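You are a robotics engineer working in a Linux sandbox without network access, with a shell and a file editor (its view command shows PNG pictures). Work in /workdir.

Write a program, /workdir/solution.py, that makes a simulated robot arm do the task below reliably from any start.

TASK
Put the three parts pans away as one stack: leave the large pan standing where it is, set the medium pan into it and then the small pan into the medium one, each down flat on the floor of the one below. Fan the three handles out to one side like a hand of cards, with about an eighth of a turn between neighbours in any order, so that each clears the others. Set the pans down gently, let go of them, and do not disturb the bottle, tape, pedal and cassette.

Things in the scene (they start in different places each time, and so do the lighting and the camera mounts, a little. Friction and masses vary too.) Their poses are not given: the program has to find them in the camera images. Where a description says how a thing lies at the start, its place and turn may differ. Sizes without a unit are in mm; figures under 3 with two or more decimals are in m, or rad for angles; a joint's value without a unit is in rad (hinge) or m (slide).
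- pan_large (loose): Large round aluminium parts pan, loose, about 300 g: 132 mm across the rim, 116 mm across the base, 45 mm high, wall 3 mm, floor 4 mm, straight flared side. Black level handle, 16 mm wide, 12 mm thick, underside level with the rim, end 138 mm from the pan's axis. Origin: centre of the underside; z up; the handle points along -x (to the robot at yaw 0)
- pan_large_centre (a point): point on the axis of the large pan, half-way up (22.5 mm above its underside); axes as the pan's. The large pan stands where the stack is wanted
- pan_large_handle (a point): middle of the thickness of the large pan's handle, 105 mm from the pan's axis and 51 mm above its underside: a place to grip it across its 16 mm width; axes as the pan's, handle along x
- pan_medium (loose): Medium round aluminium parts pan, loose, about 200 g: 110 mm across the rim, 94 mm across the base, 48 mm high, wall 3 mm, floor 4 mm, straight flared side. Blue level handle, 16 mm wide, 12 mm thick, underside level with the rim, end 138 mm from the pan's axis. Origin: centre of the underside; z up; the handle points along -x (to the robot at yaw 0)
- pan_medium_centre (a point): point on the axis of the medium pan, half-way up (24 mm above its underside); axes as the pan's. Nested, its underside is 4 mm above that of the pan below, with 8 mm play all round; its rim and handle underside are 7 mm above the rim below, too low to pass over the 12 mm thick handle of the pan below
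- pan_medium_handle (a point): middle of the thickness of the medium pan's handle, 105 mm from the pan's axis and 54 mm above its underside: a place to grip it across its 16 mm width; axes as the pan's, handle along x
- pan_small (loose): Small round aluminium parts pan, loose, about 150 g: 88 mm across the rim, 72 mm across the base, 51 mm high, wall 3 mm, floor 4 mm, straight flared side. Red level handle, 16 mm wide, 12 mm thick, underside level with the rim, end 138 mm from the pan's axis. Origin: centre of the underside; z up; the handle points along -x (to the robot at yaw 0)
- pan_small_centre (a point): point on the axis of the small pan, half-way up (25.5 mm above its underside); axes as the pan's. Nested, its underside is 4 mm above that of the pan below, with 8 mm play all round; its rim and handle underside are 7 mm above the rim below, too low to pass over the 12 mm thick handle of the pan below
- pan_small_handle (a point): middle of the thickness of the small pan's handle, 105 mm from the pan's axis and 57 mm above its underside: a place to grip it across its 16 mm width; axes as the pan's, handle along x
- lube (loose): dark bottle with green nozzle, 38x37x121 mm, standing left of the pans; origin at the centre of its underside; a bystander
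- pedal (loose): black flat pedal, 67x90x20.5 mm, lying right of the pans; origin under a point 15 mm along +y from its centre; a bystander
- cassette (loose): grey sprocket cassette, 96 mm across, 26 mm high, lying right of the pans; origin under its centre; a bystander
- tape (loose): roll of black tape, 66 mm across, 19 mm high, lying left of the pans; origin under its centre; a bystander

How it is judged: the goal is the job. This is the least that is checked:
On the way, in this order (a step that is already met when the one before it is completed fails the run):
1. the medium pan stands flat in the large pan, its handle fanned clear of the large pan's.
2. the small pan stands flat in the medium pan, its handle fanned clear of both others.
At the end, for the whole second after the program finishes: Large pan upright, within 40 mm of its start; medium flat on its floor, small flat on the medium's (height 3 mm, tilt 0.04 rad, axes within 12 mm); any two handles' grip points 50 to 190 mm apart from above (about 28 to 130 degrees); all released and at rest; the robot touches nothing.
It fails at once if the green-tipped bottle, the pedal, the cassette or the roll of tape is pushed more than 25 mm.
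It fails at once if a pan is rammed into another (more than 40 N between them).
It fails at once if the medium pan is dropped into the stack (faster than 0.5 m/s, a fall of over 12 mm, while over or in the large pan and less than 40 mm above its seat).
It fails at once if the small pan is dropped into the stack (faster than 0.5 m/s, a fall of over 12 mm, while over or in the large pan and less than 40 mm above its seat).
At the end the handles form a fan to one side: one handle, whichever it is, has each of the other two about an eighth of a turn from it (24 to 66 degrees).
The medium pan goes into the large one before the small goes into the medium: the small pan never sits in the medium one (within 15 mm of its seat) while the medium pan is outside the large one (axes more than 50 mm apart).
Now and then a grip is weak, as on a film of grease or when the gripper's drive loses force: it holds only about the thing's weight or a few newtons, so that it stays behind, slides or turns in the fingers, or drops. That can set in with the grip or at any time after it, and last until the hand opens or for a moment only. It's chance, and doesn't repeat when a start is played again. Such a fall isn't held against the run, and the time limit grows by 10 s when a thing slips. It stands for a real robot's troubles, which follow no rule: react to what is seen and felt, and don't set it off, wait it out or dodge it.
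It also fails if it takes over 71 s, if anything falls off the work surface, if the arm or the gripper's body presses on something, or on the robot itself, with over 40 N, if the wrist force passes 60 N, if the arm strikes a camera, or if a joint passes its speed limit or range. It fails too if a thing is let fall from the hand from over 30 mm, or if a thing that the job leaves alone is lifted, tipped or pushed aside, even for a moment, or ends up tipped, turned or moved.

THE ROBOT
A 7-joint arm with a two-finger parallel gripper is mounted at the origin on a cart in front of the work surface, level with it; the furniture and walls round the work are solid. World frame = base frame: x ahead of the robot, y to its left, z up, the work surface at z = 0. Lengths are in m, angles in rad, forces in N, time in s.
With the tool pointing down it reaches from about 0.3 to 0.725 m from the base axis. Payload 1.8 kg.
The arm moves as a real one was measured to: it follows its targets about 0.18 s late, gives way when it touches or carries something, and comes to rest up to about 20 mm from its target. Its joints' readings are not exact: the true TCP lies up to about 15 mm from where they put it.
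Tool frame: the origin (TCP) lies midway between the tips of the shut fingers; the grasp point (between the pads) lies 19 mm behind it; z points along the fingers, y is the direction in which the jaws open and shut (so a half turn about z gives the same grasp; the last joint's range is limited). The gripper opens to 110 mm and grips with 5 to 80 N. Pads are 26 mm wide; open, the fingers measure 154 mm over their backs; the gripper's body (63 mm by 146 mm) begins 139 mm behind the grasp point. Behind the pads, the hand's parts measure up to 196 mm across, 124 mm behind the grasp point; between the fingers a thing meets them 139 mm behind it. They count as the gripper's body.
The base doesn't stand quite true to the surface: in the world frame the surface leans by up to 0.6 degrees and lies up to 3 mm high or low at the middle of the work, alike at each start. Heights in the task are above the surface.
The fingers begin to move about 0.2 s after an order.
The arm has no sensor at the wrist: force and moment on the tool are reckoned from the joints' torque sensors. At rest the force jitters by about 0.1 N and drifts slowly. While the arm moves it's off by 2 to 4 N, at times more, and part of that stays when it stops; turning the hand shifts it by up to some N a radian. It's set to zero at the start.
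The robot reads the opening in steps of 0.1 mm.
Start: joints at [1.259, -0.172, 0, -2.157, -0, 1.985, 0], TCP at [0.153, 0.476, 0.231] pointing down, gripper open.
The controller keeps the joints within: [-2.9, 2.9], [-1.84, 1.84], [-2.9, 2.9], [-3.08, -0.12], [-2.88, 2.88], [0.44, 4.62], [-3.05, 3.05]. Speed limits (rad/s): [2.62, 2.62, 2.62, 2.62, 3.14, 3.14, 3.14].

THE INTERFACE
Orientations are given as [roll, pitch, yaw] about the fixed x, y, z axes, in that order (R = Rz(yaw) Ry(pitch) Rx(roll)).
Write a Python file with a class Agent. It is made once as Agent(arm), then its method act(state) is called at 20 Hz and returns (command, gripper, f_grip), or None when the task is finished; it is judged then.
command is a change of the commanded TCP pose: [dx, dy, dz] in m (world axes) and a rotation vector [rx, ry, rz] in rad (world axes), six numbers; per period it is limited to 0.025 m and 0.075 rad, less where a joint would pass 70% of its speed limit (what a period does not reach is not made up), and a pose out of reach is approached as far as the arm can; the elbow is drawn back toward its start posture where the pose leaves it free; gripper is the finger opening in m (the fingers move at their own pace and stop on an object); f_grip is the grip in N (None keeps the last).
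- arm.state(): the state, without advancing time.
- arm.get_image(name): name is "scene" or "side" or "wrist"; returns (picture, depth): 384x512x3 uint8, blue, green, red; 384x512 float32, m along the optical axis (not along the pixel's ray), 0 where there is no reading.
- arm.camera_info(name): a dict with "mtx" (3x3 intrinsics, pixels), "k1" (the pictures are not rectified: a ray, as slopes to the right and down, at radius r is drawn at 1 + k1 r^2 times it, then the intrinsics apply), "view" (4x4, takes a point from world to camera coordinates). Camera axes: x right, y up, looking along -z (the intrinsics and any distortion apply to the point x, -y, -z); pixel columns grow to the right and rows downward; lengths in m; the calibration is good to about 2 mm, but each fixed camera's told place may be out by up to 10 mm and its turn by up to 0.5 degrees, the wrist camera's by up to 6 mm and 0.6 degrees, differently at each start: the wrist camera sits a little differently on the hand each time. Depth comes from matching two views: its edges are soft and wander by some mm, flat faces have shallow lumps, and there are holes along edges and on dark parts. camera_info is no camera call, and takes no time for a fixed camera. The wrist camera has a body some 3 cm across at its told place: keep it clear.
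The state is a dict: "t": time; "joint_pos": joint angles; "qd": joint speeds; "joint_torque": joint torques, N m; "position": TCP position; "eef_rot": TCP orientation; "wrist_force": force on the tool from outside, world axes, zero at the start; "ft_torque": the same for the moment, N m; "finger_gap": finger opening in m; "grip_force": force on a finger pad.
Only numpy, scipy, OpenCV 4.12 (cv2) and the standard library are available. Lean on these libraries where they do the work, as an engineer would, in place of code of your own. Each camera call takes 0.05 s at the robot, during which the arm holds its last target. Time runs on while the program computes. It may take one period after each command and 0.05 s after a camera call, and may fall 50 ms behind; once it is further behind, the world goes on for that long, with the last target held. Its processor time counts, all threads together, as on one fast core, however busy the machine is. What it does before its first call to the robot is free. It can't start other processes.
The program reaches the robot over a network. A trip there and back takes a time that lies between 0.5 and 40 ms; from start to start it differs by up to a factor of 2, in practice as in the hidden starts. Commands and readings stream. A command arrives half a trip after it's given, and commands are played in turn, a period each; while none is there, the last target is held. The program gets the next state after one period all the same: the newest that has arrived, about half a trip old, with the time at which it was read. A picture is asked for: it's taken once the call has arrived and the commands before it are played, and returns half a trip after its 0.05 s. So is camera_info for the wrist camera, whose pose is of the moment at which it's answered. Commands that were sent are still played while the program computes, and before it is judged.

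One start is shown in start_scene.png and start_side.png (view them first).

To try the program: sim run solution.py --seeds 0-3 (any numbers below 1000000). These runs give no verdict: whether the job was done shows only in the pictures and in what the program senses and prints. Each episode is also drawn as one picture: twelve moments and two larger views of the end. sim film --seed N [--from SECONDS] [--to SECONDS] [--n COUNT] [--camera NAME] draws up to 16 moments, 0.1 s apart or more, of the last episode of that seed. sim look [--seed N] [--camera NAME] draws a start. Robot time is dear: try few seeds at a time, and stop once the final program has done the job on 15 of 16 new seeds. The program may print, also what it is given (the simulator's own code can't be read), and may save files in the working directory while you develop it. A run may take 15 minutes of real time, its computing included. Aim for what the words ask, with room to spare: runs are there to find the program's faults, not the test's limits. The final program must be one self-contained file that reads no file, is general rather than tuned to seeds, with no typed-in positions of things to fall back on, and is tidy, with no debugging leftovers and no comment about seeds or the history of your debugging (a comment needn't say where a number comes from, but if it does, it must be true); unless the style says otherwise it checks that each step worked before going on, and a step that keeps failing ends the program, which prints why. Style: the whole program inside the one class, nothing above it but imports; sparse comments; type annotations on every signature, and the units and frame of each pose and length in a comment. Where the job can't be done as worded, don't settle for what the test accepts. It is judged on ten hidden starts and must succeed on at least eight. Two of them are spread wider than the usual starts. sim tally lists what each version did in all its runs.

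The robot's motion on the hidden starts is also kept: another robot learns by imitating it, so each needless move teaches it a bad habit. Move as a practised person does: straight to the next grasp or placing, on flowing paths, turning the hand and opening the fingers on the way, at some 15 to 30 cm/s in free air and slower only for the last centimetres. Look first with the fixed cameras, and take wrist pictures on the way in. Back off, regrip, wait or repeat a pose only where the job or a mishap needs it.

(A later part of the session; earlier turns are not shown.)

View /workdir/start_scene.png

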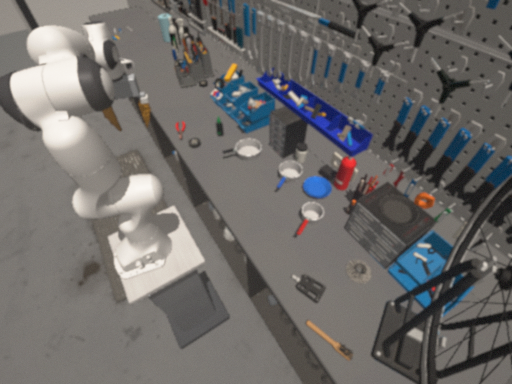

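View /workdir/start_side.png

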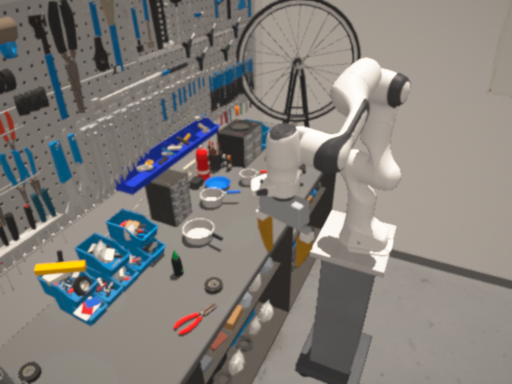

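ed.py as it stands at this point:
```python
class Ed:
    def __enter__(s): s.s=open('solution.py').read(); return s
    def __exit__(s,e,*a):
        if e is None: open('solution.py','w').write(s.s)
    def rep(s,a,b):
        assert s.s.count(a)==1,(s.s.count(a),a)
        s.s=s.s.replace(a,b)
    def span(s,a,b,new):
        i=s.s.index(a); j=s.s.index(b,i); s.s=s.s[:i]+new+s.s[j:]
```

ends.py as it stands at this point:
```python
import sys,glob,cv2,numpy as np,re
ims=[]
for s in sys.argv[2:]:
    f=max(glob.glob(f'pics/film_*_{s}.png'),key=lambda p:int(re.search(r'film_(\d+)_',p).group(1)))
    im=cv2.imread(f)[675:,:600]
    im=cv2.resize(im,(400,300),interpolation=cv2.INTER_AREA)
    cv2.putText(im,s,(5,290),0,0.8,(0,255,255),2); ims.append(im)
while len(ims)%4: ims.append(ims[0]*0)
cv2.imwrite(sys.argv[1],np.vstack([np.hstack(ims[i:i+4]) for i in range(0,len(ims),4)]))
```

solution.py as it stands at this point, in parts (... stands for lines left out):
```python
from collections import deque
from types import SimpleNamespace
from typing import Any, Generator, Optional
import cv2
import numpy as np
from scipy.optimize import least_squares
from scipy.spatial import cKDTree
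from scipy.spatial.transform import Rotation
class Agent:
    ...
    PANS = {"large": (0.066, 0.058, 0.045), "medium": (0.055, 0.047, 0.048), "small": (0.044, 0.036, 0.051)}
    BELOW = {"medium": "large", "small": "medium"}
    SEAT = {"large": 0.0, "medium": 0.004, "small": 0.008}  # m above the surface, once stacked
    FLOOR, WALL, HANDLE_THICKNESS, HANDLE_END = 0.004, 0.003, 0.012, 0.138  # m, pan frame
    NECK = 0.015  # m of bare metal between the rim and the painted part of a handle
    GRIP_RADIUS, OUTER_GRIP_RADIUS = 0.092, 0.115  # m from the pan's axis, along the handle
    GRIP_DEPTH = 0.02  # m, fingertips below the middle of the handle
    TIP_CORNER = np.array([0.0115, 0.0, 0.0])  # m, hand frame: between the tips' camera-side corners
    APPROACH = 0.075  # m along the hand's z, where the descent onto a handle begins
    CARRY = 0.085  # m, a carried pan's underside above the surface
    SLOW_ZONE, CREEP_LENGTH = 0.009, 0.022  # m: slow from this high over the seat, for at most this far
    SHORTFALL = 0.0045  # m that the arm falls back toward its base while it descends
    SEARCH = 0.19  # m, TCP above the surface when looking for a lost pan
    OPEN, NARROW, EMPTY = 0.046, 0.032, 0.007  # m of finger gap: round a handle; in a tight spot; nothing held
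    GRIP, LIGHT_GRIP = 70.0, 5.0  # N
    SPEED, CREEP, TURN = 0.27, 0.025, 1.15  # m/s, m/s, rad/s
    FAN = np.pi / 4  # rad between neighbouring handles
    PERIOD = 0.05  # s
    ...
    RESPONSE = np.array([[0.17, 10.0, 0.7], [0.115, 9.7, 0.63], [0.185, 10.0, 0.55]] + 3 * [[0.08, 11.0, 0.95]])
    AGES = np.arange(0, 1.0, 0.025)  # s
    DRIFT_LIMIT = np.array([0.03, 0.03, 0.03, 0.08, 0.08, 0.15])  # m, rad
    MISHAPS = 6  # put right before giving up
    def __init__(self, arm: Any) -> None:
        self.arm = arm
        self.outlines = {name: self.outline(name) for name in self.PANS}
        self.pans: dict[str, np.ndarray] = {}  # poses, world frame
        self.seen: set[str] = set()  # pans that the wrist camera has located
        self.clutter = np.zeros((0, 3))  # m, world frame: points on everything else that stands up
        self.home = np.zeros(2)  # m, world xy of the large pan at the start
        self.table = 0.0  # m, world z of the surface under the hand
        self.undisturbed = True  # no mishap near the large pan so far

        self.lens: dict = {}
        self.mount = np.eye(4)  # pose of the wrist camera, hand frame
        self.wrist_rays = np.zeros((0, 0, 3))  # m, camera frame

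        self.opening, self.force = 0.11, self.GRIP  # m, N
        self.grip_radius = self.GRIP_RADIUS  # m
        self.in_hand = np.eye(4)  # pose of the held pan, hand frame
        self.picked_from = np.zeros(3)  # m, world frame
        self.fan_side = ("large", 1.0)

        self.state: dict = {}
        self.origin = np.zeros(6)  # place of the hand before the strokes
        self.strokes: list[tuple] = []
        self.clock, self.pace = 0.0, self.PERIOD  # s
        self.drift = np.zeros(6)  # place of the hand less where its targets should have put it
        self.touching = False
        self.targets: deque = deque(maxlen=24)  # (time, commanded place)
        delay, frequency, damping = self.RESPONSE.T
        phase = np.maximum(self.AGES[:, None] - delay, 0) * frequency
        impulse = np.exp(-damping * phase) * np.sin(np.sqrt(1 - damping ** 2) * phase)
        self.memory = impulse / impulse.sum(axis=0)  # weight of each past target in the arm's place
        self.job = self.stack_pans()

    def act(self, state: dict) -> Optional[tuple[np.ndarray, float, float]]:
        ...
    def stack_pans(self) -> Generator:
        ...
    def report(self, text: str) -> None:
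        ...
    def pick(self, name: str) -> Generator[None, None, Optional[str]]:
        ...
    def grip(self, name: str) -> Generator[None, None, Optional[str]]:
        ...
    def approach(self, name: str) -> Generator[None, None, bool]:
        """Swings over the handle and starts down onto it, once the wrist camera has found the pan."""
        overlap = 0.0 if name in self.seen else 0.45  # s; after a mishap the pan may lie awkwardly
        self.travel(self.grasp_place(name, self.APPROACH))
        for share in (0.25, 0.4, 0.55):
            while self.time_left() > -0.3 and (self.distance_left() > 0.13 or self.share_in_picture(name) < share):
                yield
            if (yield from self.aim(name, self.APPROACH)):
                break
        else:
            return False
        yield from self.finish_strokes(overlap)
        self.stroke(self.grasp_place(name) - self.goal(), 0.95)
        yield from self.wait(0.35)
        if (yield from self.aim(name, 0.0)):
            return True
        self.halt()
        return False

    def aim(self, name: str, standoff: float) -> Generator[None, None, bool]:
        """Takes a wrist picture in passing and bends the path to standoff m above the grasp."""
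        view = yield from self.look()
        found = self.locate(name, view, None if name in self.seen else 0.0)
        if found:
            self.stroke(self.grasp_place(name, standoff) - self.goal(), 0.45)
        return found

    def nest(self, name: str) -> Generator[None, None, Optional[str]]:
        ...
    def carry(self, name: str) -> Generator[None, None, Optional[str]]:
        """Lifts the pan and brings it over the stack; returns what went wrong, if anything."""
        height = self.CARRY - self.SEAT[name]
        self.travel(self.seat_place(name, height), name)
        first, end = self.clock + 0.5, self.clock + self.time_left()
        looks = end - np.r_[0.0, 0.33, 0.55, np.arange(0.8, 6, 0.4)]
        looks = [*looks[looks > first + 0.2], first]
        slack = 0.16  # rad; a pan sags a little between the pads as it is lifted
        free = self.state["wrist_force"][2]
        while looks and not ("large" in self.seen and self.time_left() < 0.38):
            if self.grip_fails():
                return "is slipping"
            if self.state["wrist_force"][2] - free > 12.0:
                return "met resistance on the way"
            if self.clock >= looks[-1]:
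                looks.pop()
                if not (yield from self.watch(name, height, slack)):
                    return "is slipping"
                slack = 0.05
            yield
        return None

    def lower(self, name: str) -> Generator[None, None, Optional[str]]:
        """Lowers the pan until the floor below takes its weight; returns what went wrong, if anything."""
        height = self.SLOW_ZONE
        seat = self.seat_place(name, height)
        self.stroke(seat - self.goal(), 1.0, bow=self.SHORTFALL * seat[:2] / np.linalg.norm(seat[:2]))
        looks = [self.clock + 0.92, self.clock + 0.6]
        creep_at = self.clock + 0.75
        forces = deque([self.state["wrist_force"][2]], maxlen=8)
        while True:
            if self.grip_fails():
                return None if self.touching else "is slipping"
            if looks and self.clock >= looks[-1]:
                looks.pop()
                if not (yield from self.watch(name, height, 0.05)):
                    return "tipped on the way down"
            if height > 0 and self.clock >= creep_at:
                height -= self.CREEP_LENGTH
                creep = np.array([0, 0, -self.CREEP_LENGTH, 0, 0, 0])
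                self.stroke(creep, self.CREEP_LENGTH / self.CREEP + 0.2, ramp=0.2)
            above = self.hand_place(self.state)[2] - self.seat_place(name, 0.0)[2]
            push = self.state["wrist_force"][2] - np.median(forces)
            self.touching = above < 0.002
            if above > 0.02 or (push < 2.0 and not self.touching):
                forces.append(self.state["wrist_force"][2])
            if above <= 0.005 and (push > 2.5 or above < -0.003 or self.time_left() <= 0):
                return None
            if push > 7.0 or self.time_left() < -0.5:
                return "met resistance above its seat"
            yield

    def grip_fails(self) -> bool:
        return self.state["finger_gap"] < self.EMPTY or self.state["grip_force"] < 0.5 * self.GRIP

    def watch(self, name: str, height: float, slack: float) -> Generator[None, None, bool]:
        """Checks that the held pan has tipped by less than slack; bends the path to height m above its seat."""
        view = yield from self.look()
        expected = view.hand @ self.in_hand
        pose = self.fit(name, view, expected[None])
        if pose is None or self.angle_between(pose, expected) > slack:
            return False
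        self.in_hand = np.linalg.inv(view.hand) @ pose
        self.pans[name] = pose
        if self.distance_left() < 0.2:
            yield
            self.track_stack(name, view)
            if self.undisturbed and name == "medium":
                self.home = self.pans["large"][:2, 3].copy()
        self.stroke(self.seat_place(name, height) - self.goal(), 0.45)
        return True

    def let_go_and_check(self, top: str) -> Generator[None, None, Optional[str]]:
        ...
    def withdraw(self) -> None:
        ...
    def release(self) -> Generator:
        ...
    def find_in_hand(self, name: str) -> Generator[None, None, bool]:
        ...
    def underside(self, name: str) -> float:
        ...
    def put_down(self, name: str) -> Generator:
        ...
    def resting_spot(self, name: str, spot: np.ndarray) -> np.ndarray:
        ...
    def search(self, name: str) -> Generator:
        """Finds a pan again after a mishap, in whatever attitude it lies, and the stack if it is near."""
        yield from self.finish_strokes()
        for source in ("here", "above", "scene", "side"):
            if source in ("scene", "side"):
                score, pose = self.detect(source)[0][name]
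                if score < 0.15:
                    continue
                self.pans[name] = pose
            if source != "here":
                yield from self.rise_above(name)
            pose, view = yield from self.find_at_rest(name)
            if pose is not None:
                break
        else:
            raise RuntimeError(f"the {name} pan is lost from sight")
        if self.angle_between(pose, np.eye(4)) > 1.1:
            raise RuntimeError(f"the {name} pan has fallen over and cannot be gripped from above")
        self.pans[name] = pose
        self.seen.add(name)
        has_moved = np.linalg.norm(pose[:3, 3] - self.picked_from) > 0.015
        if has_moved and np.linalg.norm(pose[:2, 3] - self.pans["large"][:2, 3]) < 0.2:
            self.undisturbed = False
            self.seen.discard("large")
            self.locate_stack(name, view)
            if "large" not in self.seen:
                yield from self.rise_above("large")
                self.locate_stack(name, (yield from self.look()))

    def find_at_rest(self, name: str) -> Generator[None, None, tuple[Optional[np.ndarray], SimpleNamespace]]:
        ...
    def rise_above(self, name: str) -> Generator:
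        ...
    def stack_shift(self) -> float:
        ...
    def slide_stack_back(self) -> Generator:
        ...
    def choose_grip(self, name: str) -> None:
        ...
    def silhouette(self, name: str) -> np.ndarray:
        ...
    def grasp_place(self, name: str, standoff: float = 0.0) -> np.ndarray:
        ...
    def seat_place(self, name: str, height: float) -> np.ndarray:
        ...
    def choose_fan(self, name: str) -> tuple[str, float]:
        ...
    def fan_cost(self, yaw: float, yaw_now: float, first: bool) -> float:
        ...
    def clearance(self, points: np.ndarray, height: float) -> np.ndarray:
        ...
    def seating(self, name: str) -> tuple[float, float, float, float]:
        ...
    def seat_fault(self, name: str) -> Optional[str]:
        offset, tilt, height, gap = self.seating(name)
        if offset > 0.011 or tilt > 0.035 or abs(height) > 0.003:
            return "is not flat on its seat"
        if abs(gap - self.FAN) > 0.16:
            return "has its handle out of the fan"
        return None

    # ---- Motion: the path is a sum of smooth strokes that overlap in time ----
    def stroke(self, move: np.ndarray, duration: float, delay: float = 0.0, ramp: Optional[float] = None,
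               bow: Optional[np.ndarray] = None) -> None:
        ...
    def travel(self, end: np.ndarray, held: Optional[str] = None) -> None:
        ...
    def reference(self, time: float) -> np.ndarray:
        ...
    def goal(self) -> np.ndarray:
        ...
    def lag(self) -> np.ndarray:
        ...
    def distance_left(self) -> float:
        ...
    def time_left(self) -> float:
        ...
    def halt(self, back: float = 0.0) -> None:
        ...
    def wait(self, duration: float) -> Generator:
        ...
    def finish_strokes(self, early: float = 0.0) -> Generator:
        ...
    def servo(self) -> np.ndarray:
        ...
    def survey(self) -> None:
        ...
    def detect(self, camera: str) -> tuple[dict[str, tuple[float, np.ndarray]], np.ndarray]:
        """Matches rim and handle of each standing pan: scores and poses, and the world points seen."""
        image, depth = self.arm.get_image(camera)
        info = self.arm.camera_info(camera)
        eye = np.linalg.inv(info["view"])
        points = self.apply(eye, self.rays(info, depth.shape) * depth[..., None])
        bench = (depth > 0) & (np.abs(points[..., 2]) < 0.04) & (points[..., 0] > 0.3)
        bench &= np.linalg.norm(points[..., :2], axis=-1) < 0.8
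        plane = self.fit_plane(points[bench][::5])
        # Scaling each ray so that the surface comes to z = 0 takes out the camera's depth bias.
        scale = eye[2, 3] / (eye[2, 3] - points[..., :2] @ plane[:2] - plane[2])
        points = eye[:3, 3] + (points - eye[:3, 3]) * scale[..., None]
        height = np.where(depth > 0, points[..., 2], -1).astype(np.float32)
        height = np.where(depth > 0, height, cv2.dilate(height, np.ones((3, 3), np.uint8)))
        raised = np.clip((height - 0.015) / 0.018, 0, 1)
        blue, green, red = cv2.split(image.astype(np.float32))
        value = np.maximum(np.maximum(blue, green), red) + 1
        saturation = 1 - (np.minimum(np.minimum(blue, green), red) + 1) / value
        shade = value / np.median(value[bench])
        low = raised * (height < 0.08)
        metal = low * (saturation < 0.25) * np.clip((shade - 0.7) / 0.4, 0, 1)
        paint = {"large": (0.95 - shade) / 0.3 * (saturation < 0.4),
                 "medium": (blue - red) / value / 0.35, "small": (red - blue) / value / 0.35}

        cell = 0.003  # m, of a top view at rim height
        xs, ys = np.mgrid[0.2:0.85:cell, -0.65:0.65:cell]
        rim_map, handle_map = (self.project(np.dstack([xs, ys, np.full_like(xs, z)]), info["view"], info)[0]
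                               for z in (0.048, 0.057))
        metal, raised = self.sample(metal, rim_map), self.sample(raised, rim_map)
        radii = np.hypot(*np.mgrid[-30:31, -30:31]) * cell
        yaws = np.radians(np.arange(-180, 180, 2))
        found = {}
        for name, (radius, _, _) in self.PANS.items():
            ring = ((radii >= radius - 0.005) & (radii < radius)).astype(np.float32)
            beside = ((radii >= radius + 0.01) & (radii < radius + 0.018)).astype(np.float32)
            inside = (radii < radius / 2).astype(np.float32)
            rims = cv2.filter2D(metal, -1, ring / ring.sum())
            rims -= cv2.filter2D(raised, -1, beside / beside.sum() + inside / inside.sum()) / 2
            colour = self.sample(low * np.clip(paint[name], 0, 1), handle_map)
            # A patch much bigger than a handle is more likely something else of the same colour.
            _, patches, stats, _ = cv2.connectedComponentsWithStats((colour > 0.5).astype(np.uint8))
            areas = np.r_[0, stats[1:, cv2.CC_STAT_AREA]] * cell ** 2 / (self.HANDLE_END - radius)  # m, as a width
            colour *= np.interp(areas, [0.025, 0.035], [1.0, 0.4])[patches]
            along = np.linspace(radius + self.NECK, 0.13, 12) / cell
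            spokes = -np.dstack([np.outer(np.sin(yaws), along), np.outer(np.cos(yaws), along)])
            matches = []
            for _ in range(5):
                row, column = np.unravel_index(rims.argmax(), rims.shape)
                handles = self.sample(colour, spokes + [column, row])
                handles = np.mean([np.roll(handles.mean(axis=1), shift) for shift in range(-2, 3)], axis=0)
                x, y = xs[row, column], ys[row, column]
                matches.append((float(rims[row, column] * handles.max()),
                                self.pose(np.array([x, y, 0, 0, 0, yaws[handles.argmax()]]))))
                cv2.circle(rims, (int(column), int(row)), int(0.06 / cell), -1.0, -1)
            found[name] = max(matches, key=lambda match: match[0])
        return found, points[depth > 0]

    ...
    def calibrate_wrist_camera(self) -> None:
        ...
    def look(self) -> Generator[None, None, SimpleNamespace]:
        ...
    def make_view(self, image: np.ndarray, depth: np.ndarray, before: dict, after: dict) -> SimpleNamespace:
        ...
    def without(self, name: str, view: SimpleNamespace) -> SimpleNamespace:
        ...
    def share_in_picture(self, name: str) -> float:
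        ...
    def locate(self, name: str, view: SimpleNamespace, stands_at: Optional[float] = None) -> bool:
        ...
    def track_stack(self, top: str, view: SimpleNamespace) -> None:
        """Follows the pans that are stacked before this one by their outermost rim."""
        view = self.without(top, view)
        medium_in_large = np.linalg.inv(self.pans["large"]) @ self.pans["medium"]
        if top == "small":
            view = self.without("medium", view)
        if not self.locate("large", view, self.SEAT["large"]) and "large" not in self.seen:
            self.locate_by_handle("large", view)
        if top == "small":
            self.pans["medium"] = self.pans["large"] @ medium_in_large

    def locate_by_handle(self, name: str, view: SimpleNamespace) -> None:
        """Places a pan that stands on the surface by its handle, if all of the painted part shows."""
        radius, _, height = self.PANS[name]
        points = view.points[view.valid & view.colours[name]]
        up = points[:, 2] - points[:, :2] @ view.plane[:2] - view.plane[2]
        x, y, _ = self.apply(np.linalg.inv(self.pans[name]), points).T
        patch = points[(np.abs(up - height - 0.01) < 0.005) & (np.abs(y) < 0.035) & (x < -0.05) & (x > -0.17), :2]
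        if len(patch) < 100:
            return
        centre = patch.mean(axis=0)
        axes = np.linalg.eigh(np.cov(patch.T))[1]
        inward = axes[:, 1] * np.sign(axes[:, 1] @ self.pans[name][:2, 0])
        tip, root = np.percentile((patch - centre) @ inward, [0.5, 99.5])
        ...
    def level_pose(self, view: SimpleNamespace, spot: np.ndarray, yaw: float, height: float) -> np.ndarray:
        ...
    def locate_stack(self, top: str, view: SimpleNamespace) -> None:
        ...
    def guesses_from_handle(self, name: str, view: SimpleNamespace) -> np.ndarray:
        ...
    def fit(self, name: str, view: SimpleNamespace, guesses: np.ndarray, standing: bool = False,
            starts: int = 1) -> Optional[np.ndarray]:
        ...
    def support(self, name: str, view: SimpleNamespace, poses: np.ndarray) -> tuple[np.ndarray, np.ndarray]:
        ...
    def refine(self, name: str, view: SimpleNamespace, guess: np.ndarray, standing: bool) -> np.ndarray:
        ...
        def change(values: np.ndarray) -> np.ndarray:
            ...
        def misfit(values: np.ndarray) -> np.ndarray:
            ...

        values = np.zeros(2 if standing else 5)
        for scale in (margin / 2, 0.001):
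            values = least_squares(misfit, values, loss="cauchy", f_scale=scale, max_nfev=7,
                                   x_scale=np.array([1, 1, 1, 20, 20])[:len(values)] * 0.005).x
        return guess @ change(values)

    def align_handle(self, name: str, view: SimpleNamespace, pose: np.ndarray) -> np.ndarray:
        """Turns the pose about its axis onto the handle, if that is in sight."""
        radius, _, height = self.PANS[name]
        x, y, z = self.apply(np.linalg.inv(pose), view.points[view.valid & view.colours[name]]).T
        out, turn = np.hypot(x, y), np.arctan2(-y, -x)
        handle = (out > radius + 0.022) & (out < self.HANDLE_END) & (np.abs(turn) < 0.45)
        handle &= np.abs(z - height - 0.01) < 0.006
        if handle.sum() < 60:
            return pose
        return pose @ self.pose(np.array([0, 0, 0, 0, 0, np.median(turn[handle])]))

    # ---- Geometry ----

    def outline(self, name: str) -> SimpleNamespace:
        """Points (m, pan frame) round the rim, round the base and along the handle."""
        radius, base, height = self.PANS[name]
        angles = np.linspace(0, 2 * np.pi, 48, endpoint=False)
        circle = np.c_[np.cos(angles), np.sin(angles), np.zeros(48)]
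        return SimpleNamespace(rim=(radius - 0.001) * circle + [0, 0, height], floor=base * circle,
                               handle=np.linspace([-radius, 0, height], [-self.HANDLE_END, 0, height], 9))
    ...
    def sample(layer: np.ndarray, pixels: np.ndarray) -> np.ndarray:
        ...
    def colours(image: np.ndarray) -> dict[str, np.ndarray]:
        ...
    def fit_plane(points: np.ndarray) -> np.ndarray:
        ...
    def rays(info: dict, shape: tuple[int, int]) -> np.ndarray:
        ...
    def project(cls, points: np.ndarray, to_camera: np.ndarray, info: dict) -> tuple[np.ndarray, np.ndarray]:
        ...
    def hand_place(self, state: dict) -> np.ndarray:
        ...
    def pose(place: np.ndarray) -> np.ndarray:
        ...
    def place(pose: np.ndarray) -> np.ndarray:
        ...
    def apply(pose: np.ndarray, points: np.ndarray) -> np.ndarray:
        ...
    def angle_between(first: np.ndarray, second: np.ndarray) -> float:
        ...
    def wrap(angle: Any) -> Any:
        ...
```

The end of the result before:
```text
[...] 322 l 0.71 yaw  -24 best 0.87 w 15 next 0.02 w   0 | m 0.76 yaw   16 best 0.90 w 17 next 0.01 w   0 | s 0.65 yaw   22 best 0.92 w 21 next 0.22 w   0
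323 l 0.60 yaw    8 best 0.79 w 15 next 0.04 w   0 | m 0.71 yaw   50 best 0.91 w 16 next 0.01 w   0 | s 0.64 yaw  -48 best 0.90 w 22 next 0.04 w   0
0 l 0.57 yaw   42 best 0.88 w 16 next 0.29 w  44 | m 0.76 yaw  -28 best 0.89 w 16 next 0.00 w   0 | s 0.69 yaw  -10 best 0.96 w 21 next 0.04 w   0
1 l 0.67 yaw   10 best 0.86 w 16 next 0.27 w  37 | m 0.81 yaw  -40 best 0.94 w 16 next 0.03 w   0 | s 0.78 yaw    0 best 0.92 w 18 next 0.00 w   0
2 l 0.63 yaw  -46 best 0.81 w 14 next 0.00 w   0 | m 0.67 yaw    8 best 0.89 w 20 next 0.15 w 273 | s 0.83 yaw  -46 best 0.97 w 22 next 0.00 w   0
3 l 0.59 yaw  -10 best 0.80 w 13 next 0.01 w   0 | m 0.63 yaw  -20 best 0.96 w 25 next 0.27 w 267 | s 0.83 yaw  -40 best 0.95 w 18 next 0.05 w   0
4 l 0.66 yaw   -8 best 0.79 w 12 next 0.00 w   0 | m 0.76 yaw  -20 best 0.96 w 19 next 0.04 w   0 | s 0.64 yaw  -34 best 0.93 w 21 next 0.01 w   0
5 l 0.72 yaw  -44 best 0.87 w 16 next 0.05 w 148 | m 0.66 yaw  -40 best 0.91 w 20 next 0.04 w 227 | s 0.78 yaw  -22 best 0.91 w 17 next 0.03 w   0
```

```bash
cd /workdir && python3 - <<'E'
from ed import Ed
with Ed() as e:
    e.rep('''            areas = np.r_[0, stats[1:, cv2.CC_STAT_AREA]] * cell ** 2 / (self.HANDLE_END - radius)  # m, as a width
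            colour *= np.interp(areas, [0.025, 0.035], [1.0, 0.4])[patches]
''','''            widths = np.r_[0, stats[1:, cv2.CC_STAT_AREA]] * cell ** 2 / (self.HANDLE_END - radius)  # m
            colour *= np.interp(widths, [0.027, 0.035], [1.0, 0.4])[patches]
''')
    e.rep('''        self.clutter = np.zeros((0, 3))''','''        self.large_handle_seen = False  # by the wrist camera
        self.clutter = np.zeros((0, 3))''')
    e.rep('''                if not (yield from self.watch(name, height, slack)):
                    return "is slipping"
''','''                if trouble := (yield from self.watch(name, height, slack)):
                    return trouble
''')
    e.rep('''                if not (yield from self.watch(name, height, 0.05)):
                    return "tipped on the way down"
''','''                if trouble := (yield from self.watch(name, height, 0.05)):
                    return trouble
''')
    e.span('''    def watch(''','''        view = yield from self.look()''','''    def watch(self, name: str, height: float, slack: float) -> Generator[None, None, Optional[str]]:
        """Bends the path to height m above the seat; returns what is wrong, such as a tip of over slack rad."""
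''')
    e.rep('''> slack:
            return False
''','''> slack:
            return "has tipped in the fingers"
''')
    e.rep('''        self.stroke(self.seat_place(name, height) - self.goal(), 0.45)
        return True
''','''        move = self.seat_place(name, height) - self.goal()
        if abs(move[5]) > 0.4:
            self.fan_side = self.choose_fan(name)
            return "needs another place in the fan"
        self.stroke(move, 0.45)
        return None
''')
    e.rep('''            self.undisturbed = False
            self.seen.discard("large")
            self.locate_stack(name, view)
            if "large" not in self.seen:
''','''            self.undisturbed = self.large_handle_seen = False
            self.seen.discard("large")
            self.locate_stack(name, view)
            if not self.large_handle_seen:
''')
    e.rep('''            return "has its handle out of the fan"
''','''            return "has its handle out of the fan"
        if not self.large_handle_seen:
            return "has no handle of the large pan in sight beside it"
''')
    e.rep('''            self.locate_by_handle("large", view)
        if top == "small":
            self.pans["medium"] = self.pans["large"] @ medium_in_large
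''','''            self.locate_by_handle("large", view)
        if "large" in self.seen and not self.large_handle_seen:
            self.large_handle_seen = self.find_handle("large", view)
        if top == "small":
            self.pans["medium"] = self.pans["large"] @ medium_in_large

    def find_handle(self, name: str, view: SimpleNamespace) -> bool:
        """Looks all round a located pan for a level bar as long as its handle, and turns its pose onto that."""
        out, turn = self.handle_points(name, view, self.pans[name])
        span = [self.PANS[name][0] + 0.022, self.HANDLE_END - 0.003]  # m from the axis
        counts, turns, _ = np.histogram2d(turn, out, (72, 8), [[-np.pi, np.pi], span])
        bars = turns[:-1][(counts >= 2).sum(axis=1) >= 6]
        if len(bars):
            nearest = self.pose(np.array([0, 0, 0, 0, 0, min(bars, key=abs)]))
            self.pans[name] = self.align_handle(name, view, self.pans[name] @ nearest)
        return len(bars) > 0
''')
    e.span('''    def align_handle(''','''    # ---- Geometry''','''    def align_handle(self, name: str, view: SimpleNamespace, pose: np.ndarray) -> np.ndarray:
        """Turns the pose about its axis onto the handle, if that is in sight."""
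        turn = self.handle_points(name, view, pose)[1]
        turn = turn[np.abs(turn) < 0.45]
        return pose if len(turn) < 60 else pose @ self.pose(np.array([0, 0, 0, 0, 0, np.median(turn)]))

    def handle_points(self, name: str, view: SimpleNamespace, pose: np.ndarray) -> tuple[np.ndarray, np.ndarray]:
        """Radius (m) and turn from -x (rad), pan frame, of points with the handle's colour, height and reach."""
        radius, _, height = self.PANS[name]
        x, y, z = self.apply(np.linalg.inv(pose), view.points[view.valid & view.colours[name]]).T
        out = np.hypot(x, y)
        handle = (out > radius + 0.022) & (out < self.HANDLE_END) & (np.abs(z - height - 0.01) < 0.006)
        return out[handle], np.arctan2(-y, -x)[handle]

''')
E
python3 -V; awk 'length>120' solution.py
cat > wrong.py <<'E'
import sys,numpy as np
sys.path.insert(0,'/workdir')
import solution
class Agent(solution.Agent):
    def survey(s):
        super().survey()
        s.pans['large']=s.pans['large']@s.pose(np.array([0,0,0,0,0,-1.2 if s.pans['large'][1,3]>0.1 else 1.2]))
    def find_handle(s,name,view):
        y0=s.place(s.pans[name])[5]
        out,turn=s.handle_points(name,view,s.pans[name])
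        c=(np.histogram2d(turn,out,(72,8),[[-np.pi,np.pi],[.088,.135]])[0]>=2).sum(1)
        r=super().find_handle(name,view)
        print(f"  {s.state['t']:.1f} handle {r} {np.degrees(y0):.0f}->{np.degrees(s.place(s.pans[name])[5]):.0f}",{i*5-180:int(v) for i,v in enumerate(c) if v})
        return r
E
sim run solution.py --seeds 201,204 2>&1; sim run wrong.py --seeds 204,212,213 2>&1; sim tally | tail -2
```

```text
Python 3.13.15
seed 201: ran (17.87 s, 0.12 s of it while the program computed)
  peaks (forces smoothed over 0.04 s; joint_speed as a share of its limit): {'wrist_N': 3.85, 'joint_speed': 0.45}
  printed:
    9.6 s: medium pan nested, 6.3 mm off centre, -0.2 mm from its seat, tilt 0.004 rad, handle 46 degrees from the next
    16.0 s: small pan nested, 4.5 mm off centre, +0.1 mm from its seat, tilt 0.005 rad, handle 44 degrees from the next
    16.6 s: done, the large pan 3 mm from its start
seed 204: ran (16.5 s, 0.13 s of it while the program computed)
  peaks (forces smoothed over 0.04 s; joint_speed as a share of its limit): {'wrist_N': 4.43, 'joint_speed': 0.29}
  printed:
    7.2 s: medium pan nested, 3.5 mm off centre, -0.1 mm from its seat, tilt 0.003 rad, handle 45 degrees from the next
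    14.6 s: small pan nested, 5.8 mm off centre, +0.1 mm from its seat, tilt 0.004 rad, handle 44 degrees from the next
    15.2 s: done, the large pan 2 mm from its start
seed 201 drawn, picture: /workdir/pics/film_109_201.png
seed 204 drawn, picture: /workdir/pics/film_109_204.png
2 run
seed 204: ran (17.74 s, 0.19 s of it while the program computed)
  peaks (forces smoothed over 0.04 s; joint_speed as a share of its limit): {'wrist_N': 5.96, 'joint_speed': 0.41}
  printed:
      4.7 handle True -91->-17 {65: 1, 70: 6, 75: 5}
    4.7 s: the medium pan needs another place in the fan
    8.4 s: medium pan nested, 4.2 mm off centre, -0.1 mm from its seat, tilt 0.002 rad, handle 44 degrees from the next
    15.8 s: small pan nested, 4.3 mm off centre, +0.1 mm from its seat, tilt 0.004 rad, handle 45 degrees from the next
    16.4 s: done, the large pan 1 mm from its start
seed 212: ran (19.64 s, 0.2 s of it while the program computed)
  peaks (forces smoothed over 0.04 s; joint_speed as a share of its limit): {'wrist_N': 5.19, 'joint_speed': 0.31}
  printed:
      7.6 handle True -35->36 {60: 1, 65: 8, 70: 8}
    7.6 s: the medium pan needs another place in the fan
    11.0 s: medium pan nested, 6.4 mm off centre, -0.0 mm from its seat, tilt 0.002 rad, handle 47 degrees from the next
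    17.7 s: small pan nested, 1.0 mm off centre, -0.1 mm from its seat, tilt 0.003 rad, handle 45 degrees from the next
    18.3 s: done, the large pan 2 mm from its start
seed 213: ran (19.67 s, 0.17 s of it while the program computed)
  peaks (forces smoothed over 0.04 s; joint_speed as a share of its limit): {'wrist_N': 4.6, 'joint_speed': 0.44}
  printed:
      5.7 handle False 71->71 {}
      5.9 handle False 71->71 {}
      6.8 handle True 71->0 {-75: 8, -70: 6}
    6.8 s: the medium pan needs another place in the fan
    10.2 s: medium pan nested, 1.7 mm off centre, -0.0 mm from its seat, tilt 0.002 rad, handle 43 degrees from the next
    17.8 s: small pan nested, 5.2 mm off centre, -0.1 mm from its seat, tilt 0.002 rad, handle 46 degrees from the next
    18.4 s: done, the large pan 9 mm from its start
seed 204 drawn, picture: /workdir/pics/film_112_204.png
seed 212 drawn, picture: /workdir/pics/film_112_212.png
seed 213 drawn, picture: /workdir/pics/film_112_213.png
3 run
version 9, solution.py as it stands: 2 runs, on seeds 201,204; peak wrist force 4 N, highest fall 0 mm, largest shift of a thing to be left alone 0 mm
version 10, wrong.py: 3 runs, on seeds 204,212-213; peak wrist force 6 N, highest fall 0 mm, largest shift of a thing to be left alone 0 mm
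```

```bash
cd /workdir && python3 - <<'E'
import cv2,numpy as np,glob
fs=['pics/film_109_201.png','pics/film_109_204.png','pics/film_112_204.png','pics/film_112_212.png','pics/film_112_213.png']
ims=[cv2.resize(cv2.imread(f)[675:,:600],(400,300),interpolation=cv2.INTER_AREA) for f in fs]; ims.append(ims[0]*0)
cv2.imwrite('ends.png',np.vstack([np.hstack(ims[:3]),np.hstack(ims[3:])]))
E
```

View /workdir/ends.png

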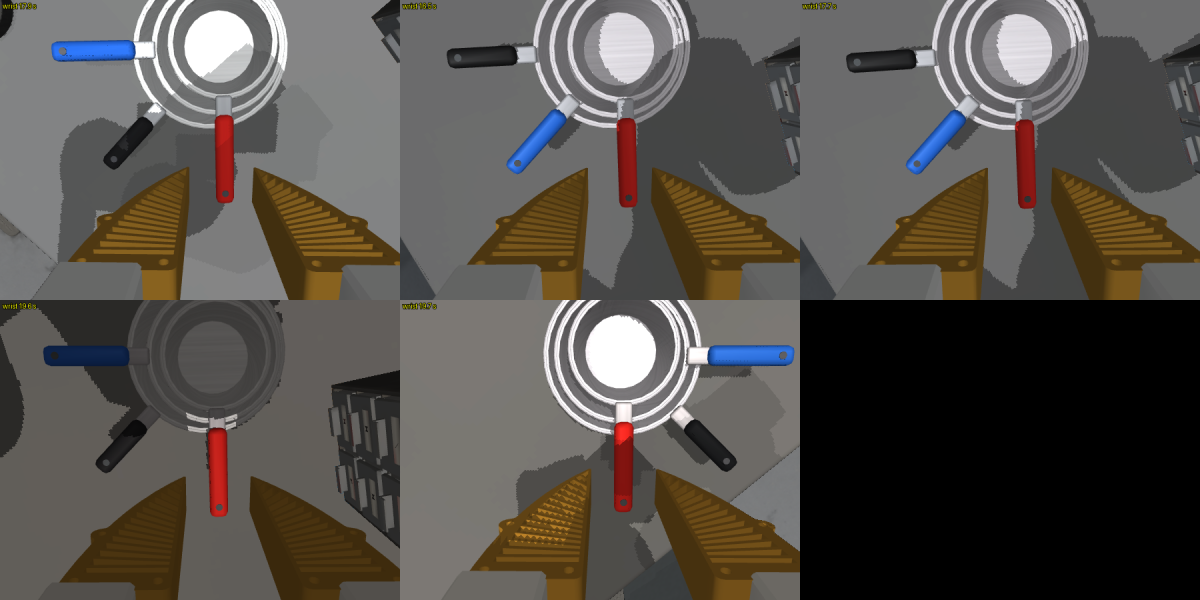

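```bash
cd /workdir && sim run solution.py --seeds 400-407 2>&1 | grep -v -E "printed|drawn"; sim tally | grep "as it stands"; python3 ends.py ends.png $(seq 400 407)
```

View /workdir/ends.png

```text
seed 400: ran (18.42 s, 0.24 s of it while the program computed)
  peaks (forces smoothed over 0.04 s; joint_speed as a share of its limit): {'wrist_N': 4.42, 'joint_speed': 0.41}
    8.8 s: medium pan nested, 3.7 mm off centre, -0.0 mm from its seat, tilt 0.003 rad, handle 48 degrees from the next
    11.2 s: the small pan is slipping
    11.9 s: the small pan has to be gripped anew
    16.5 s: small pan nested, 6.0 mm off centre, -0.1 mm from its seat, tilt 0.002 rad, handle 44 degrees from the next
    17.1 s: done, the large pan 4 mm from its start
seed 401: ran (16.87 s, 0.14 s of it while the program computed)
  peaks (forces smoothed over 0.04 s; joint_speed as a share of its limit): {'wrist_N': 4.75, 'joint_speed': 0.47}
    6.8 s: medium pan nested, 3.3 mm off centre, -0.0 mm from its seat, tilt 0.001 rad, handle 47 degrees from the next
    14.9 s: small pan nested, 4.3 mm off centre, -0.1 mm from its seat, tilt 0.004 rad, handle 47 degrees from the next
    15.6 s: done, the large pan 3 mm from its start
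seed 402: ran (17.6 s, 0.13 s of it while the program computed)
  peaks (forces smoothed over 0.04 s; joint_speed as a share of its limit): {'wrist_N': 4.25, 'joint_speed': 0.55}
    9.7 s: medium pan nested, 6.6 mm off centre, +0.1 mm from its seat, tilt 0.003 rad, handle 47 degrees from the next
    15.7 s: small pan nested, 4.1 mm off centre, -0.0 mm from its seat, tilt 0.006 rad, handle 44 degrees from the next
    16.3 s: done, the large pan 3 mm from its start
seed 403: ran (19.06 s, 0.23 s of it while the program computed)
  peaks (forces smoothed over 0.04 s; joint_speed as a share of its limit): {'wrist_N': 4.01, 'joint_speed': 0.58}
    5.1 s: the medium pan is slipping
    5.7 s: the medium pan has to be gripped anew
    10.8 s: medium pan nested, 6.7 mm off centre, +0.0 mm from its seat, tilt 0.001 rad, handle 46 degrees from the next
    17.1 s: small pan nested, 5.1 mm off centre, +0.0 mm from its seat, tilt 0.003 rad, handle 44 degrees from the next
    17.7 s: done, the large pan 6 mm from its start
seed 404: ran (17.47 s, 0.12 s of it while the program computed)
  peaks (forces smoothed over 0.04 s; joint_speed as a share of its limit): {'wrist_N': 5.32, 'joint_speed': 0.28}
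    7.7 s: medium pan nested, 4.1 mm off centre, -0.2 mm from its seat, tilt 0.003 rad, handle 47 degrees from the next
    15.6 s: small pan nested, 3.0 mm off centre, +0.1 mm from its seat, tilt 0.004 rad, handle 43 degrees from the next
    16.2 s: done, the large pan 5 mm from its start
seed 405: ran (15.75 s, 0.12 s of it while the program computed)
  peaks (forces smoothed over 0.04 s; joint_speed as a share of its limit): {'wrist_N': 4.29, 'joint_speed': 0.36}
    8.1 s: medium pan nested, 5.0 mm off centre, -0.0 mm from its seat, tilt 0.004 rad, handle 47 degrees from the next
    13.8 s: small pan nested, 4.5 mm off centre, -0.0 mm from its seat, tilt 0.003 rad, handle 47 degrees from the next
    14.4 s: done, the large pan 2 mm from its start
seed 406: ran (17.38 s, 0.14 s of it while the program computed)
  peaks (forces smoothed over 0.04 s; joint_speed as a share of its limit): {'wrist_N': 4.22, 'joint_speed': 0.31}
    8.7 s: medium pan nested, 3.5 mm off centre, -0.1 mm from its seat, tilt 0.003 rad, handle 43 degrees from the next
    15.5 s: small pan nested, 3.8 mm off centre, -0.2 mm from its seat, tilt 0.006 rad, handle 46 degrees from the next
    16.1 s: done, the large pan 6 mm from its start
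seed 407: ran (21.51 s, 0.45 s of it while the program computed)
  peaks (forces smoothed over 0.04 s; joint_speed as a share of its limit): {'wrist_N': 4.27, 'joint_speed': 0.39}
    8.0 s: medium pan nested, 4.3 mm off centre, -0.2 mm from its seat, tilt 0.003 rad, handle 43 degrees from the next
    12.0 s: the small pan is slipping
    12.6 s: the small pan has to be gripped anew
    13.5 s: the small pan is slipping
    14.1 s: the small pan has to be gripped anew
    19.6 s: small pan nested, 6.2 mm off centre, -0.3 mm from its seat, tilt 0.002 rad, handle 46 degrees from the next
    20.2 s: done, the large pan 7 mm from its start
8 run
version 9, solution.py as it stands: 10 runs, on seeds 201,204,400-407; peak wrist force 5 N, highest fall 0 mm, largest shift of a thing to be left alone 0 mm
```

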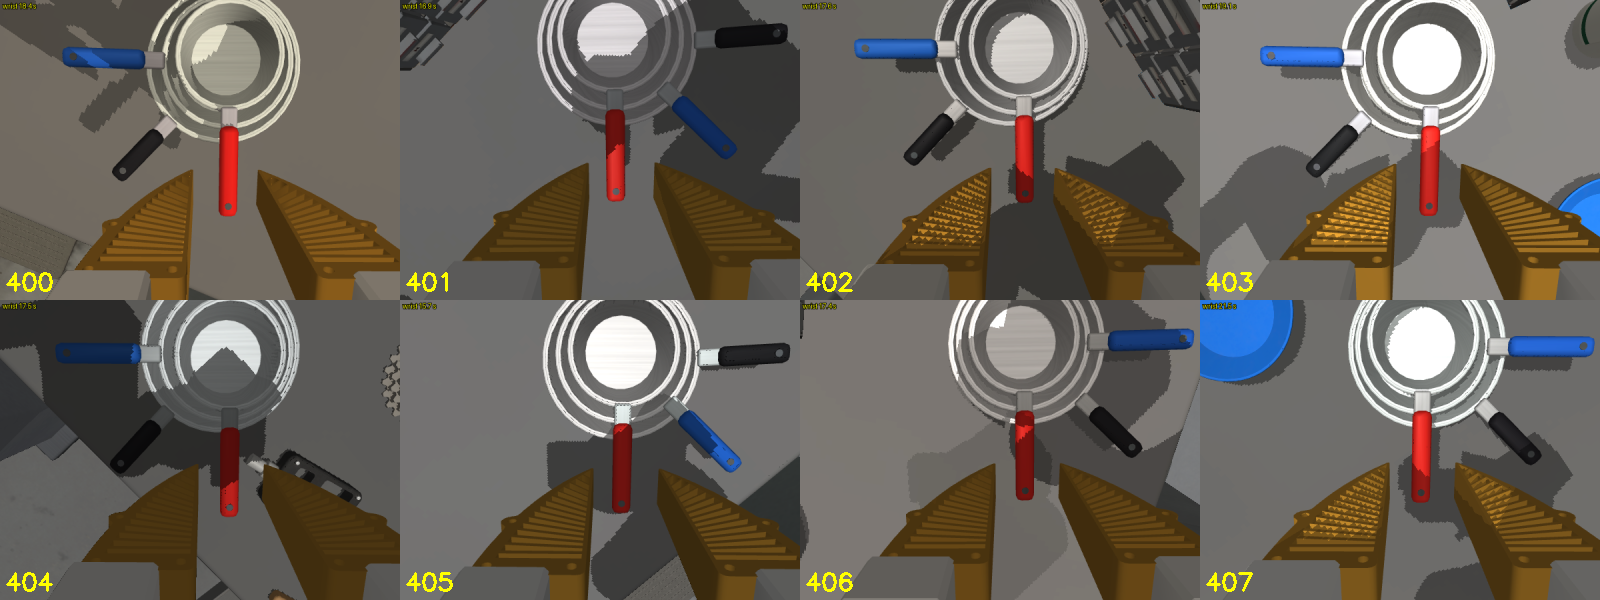

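```bash
cd /workdir && sim run solution.py --seeds 408-415 2>&1 | grep -v -E "printed|drawn"; sim tally | grep "as it stands"; python3 ends.py ends.png $(seq 408 415)
```

View /workdir/ends.png

```text
seed 408: ran (15.45 s, 0.13 s of it while the program computed)
  peaks (forces smoothed over 0.04 s; joint_speed as a share of its limit): {'wrist_N': 5.13, 'joint_speed': 0.35}
    7.5 s: medium pan nested, 6.4 mm off centre, -0.0 mm from its seat, tilt 0.003 rad, handle 44 degrees from the next
    13.5 s: small pan nested, 4.9 mm off centre, -0.0 mm from its seat, tilt 0.004 rad, handle 44 degrees from the next
    14.1 s: done, the large pan 4 mm from its start
seed 409: ran (17.28 s, 0.14 s of it while the program computed)
  peaks (forces smoothed over 0.04 s; joint_speed as a share of its limit): {'wrist_N': 4.25, 'joint_speed': 0.53}
    7.8 s: medium pan nested, 3.9 mm off centre, -0.1 mm from its seat, tilt 0.003 rad, handle 47 degrees from the next
    15.4 s: small pan nested, 3.3 mm off centre, -0.1 mm from its seat, tilt 0.002 rad, handle 45 degrees from the next
    16.0 s: done, the large pan 3 mm from its start
seed 410: ran (19.2 s, 0.13 s of it while the program computed)
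  peaks (forces smoothed over 0.04 s; joint_speed as a share of its limit): {'wrist_N': 4.41, 'joint_speed': 0.36}
    8.7 s: medium pan nested, 3.2 mm off centre, -0.2 mm from its seat, tilt 0.006 rad, handle 43 degrees from the next
    17.3 s: small pan nested, 1.8 mm off centre, -0.2 mm from its seat, tilt 0.003 rad, handle 47 degrees from the next
    17.9 s: done, the large pan 3 mm from its start
seed 411: ran (15.12 s, 0.13 s of it while the program computed)
  peaks (forces smoothed over 0.04 s; joint_speed as a share of its limit): {'wrist_N': 6.23, 'joint_speed': 0.52}
    7.2 s: medium pan nested, 2.8 mm off centre, -0.0 mm from its seat, tilt 0.004 rad, handle 44 degrees from the next
    13.2 s: small pan nested, 3.0 mm off centre, -0.2 mm from its seat, tilt 0.001 rad, handle 46 degrees from the next
    13.8 s: done, the large pan 5 mm from its start
seed 412: ran (17.41 s, 0.12 s of it while the program computed)
  peaks (forces smoothed over 0.04 s; joint_speed as a share of its limit): {'wrist_N': 3.85, 'joint_speed': 0.33}
    9.6 s: medium pan nested, 5.1 mm off centre, -0.2 mm from its seat, tilt 0.003 rad, handle 44 degrees from the next
    15.5 s: small pan nested, 1.0 mm off centre, +0.0 mm from its seat, tilt 0.007 rad, handle 44 degrees from the next
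    16.1 s: done, the large pan 2 mm from its start
seed 413: ran (16.64 s, 0.11 s of it while the program computed)
  peaks (forces smoothed over 0.04 s; joint_speed as a share of its limit): {'wrist_N': 4.05, 'joint_speed': 0.27}
    8.5 s: medium pan nested, 2.3 mm off centre, -0.1 mm from its seat, tilt 0.002 rad, handle 44 degrees from the next
    14.7 s: small pan nested, 3.7 mm off centre, -0.1 mm from its seat, tilt 0.003 rad, handle 44 degrees from the next
    15.3 s: done, the large pan 2 mm from its start
seed 414: ran (17.31 s, 0.12 s of it while the program computed)
  peaks (forces smoothed over 0.04 s; joint_speed as a share of its limit): {'wrist_N': 3.88, 'joint_speed': 0.55}
    8.4 s: medium pan nested, 3.8 mm off centre, -0.1 mm from its seat, tilt 0.006 rad, handle 45 degrees from the next
    15.4 s: small pan nested, 5.8 mm off centre, -0.1 mm from its seat, tilt 0.003 rad, handle 45 degrees from the next
    16.0 s: done, the large pan 6 mm from its start
seed 415: ran (16.27 s, 0.12 s of it while the program computed)
  peaks (forces smoothed over 0.04 s; joint_speed as a share of its limit): {'wrist_N': 5.34, 'joint_speed': 0.45}
    7.4 s: medium pan nested, 5.0 mm off centre, -0.1 mm from its seat, tilt 0.002 rad, handle 44 degrees from the next
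    14.3 s: small pan nested, 3.9 mm off centre, -0.1 mm from its seat, tilt 0.005 rad, handle 45 degrees from the next
    14.9 s: done, the large pan 3 mm from its start
8 run
version 9, solution.py as it stands: 18 runs, on seeds 201,204,400-415; peak wrist force 6 N, highest fall 0 mm, largest shift of a thing to be left alone 0 mm
```

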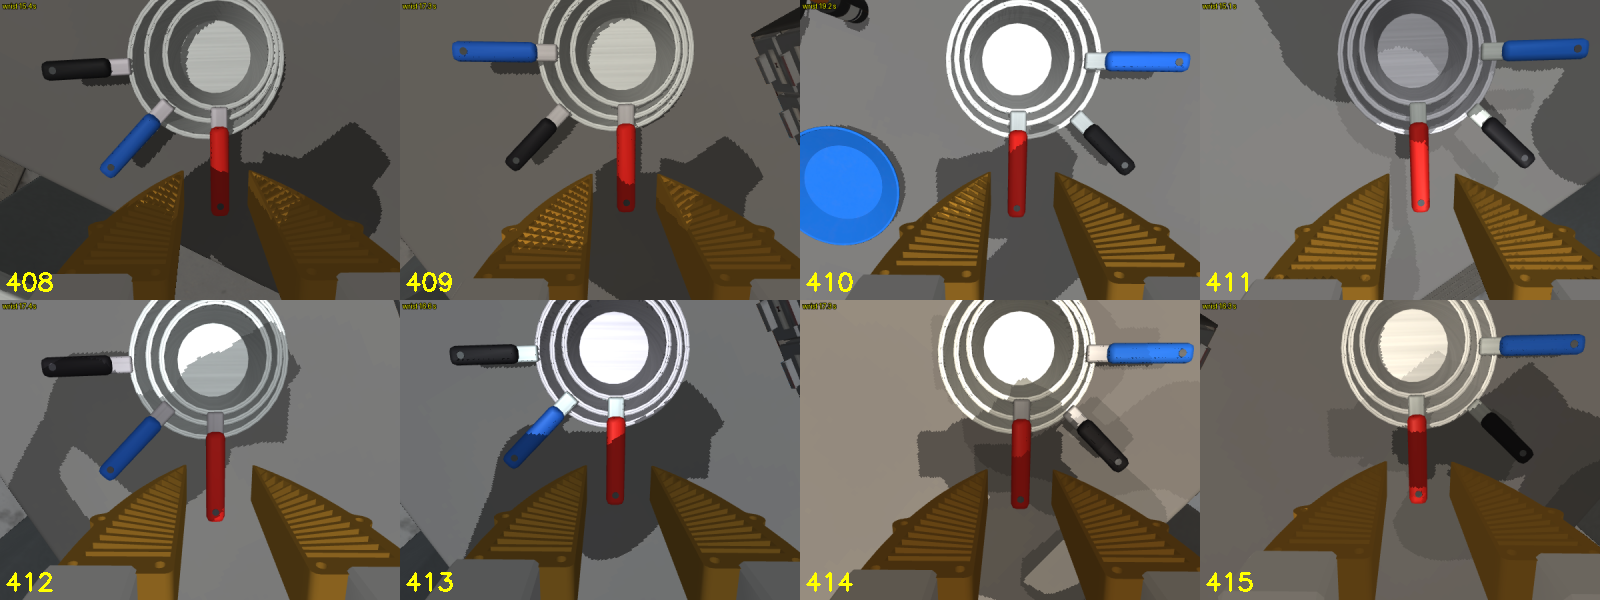

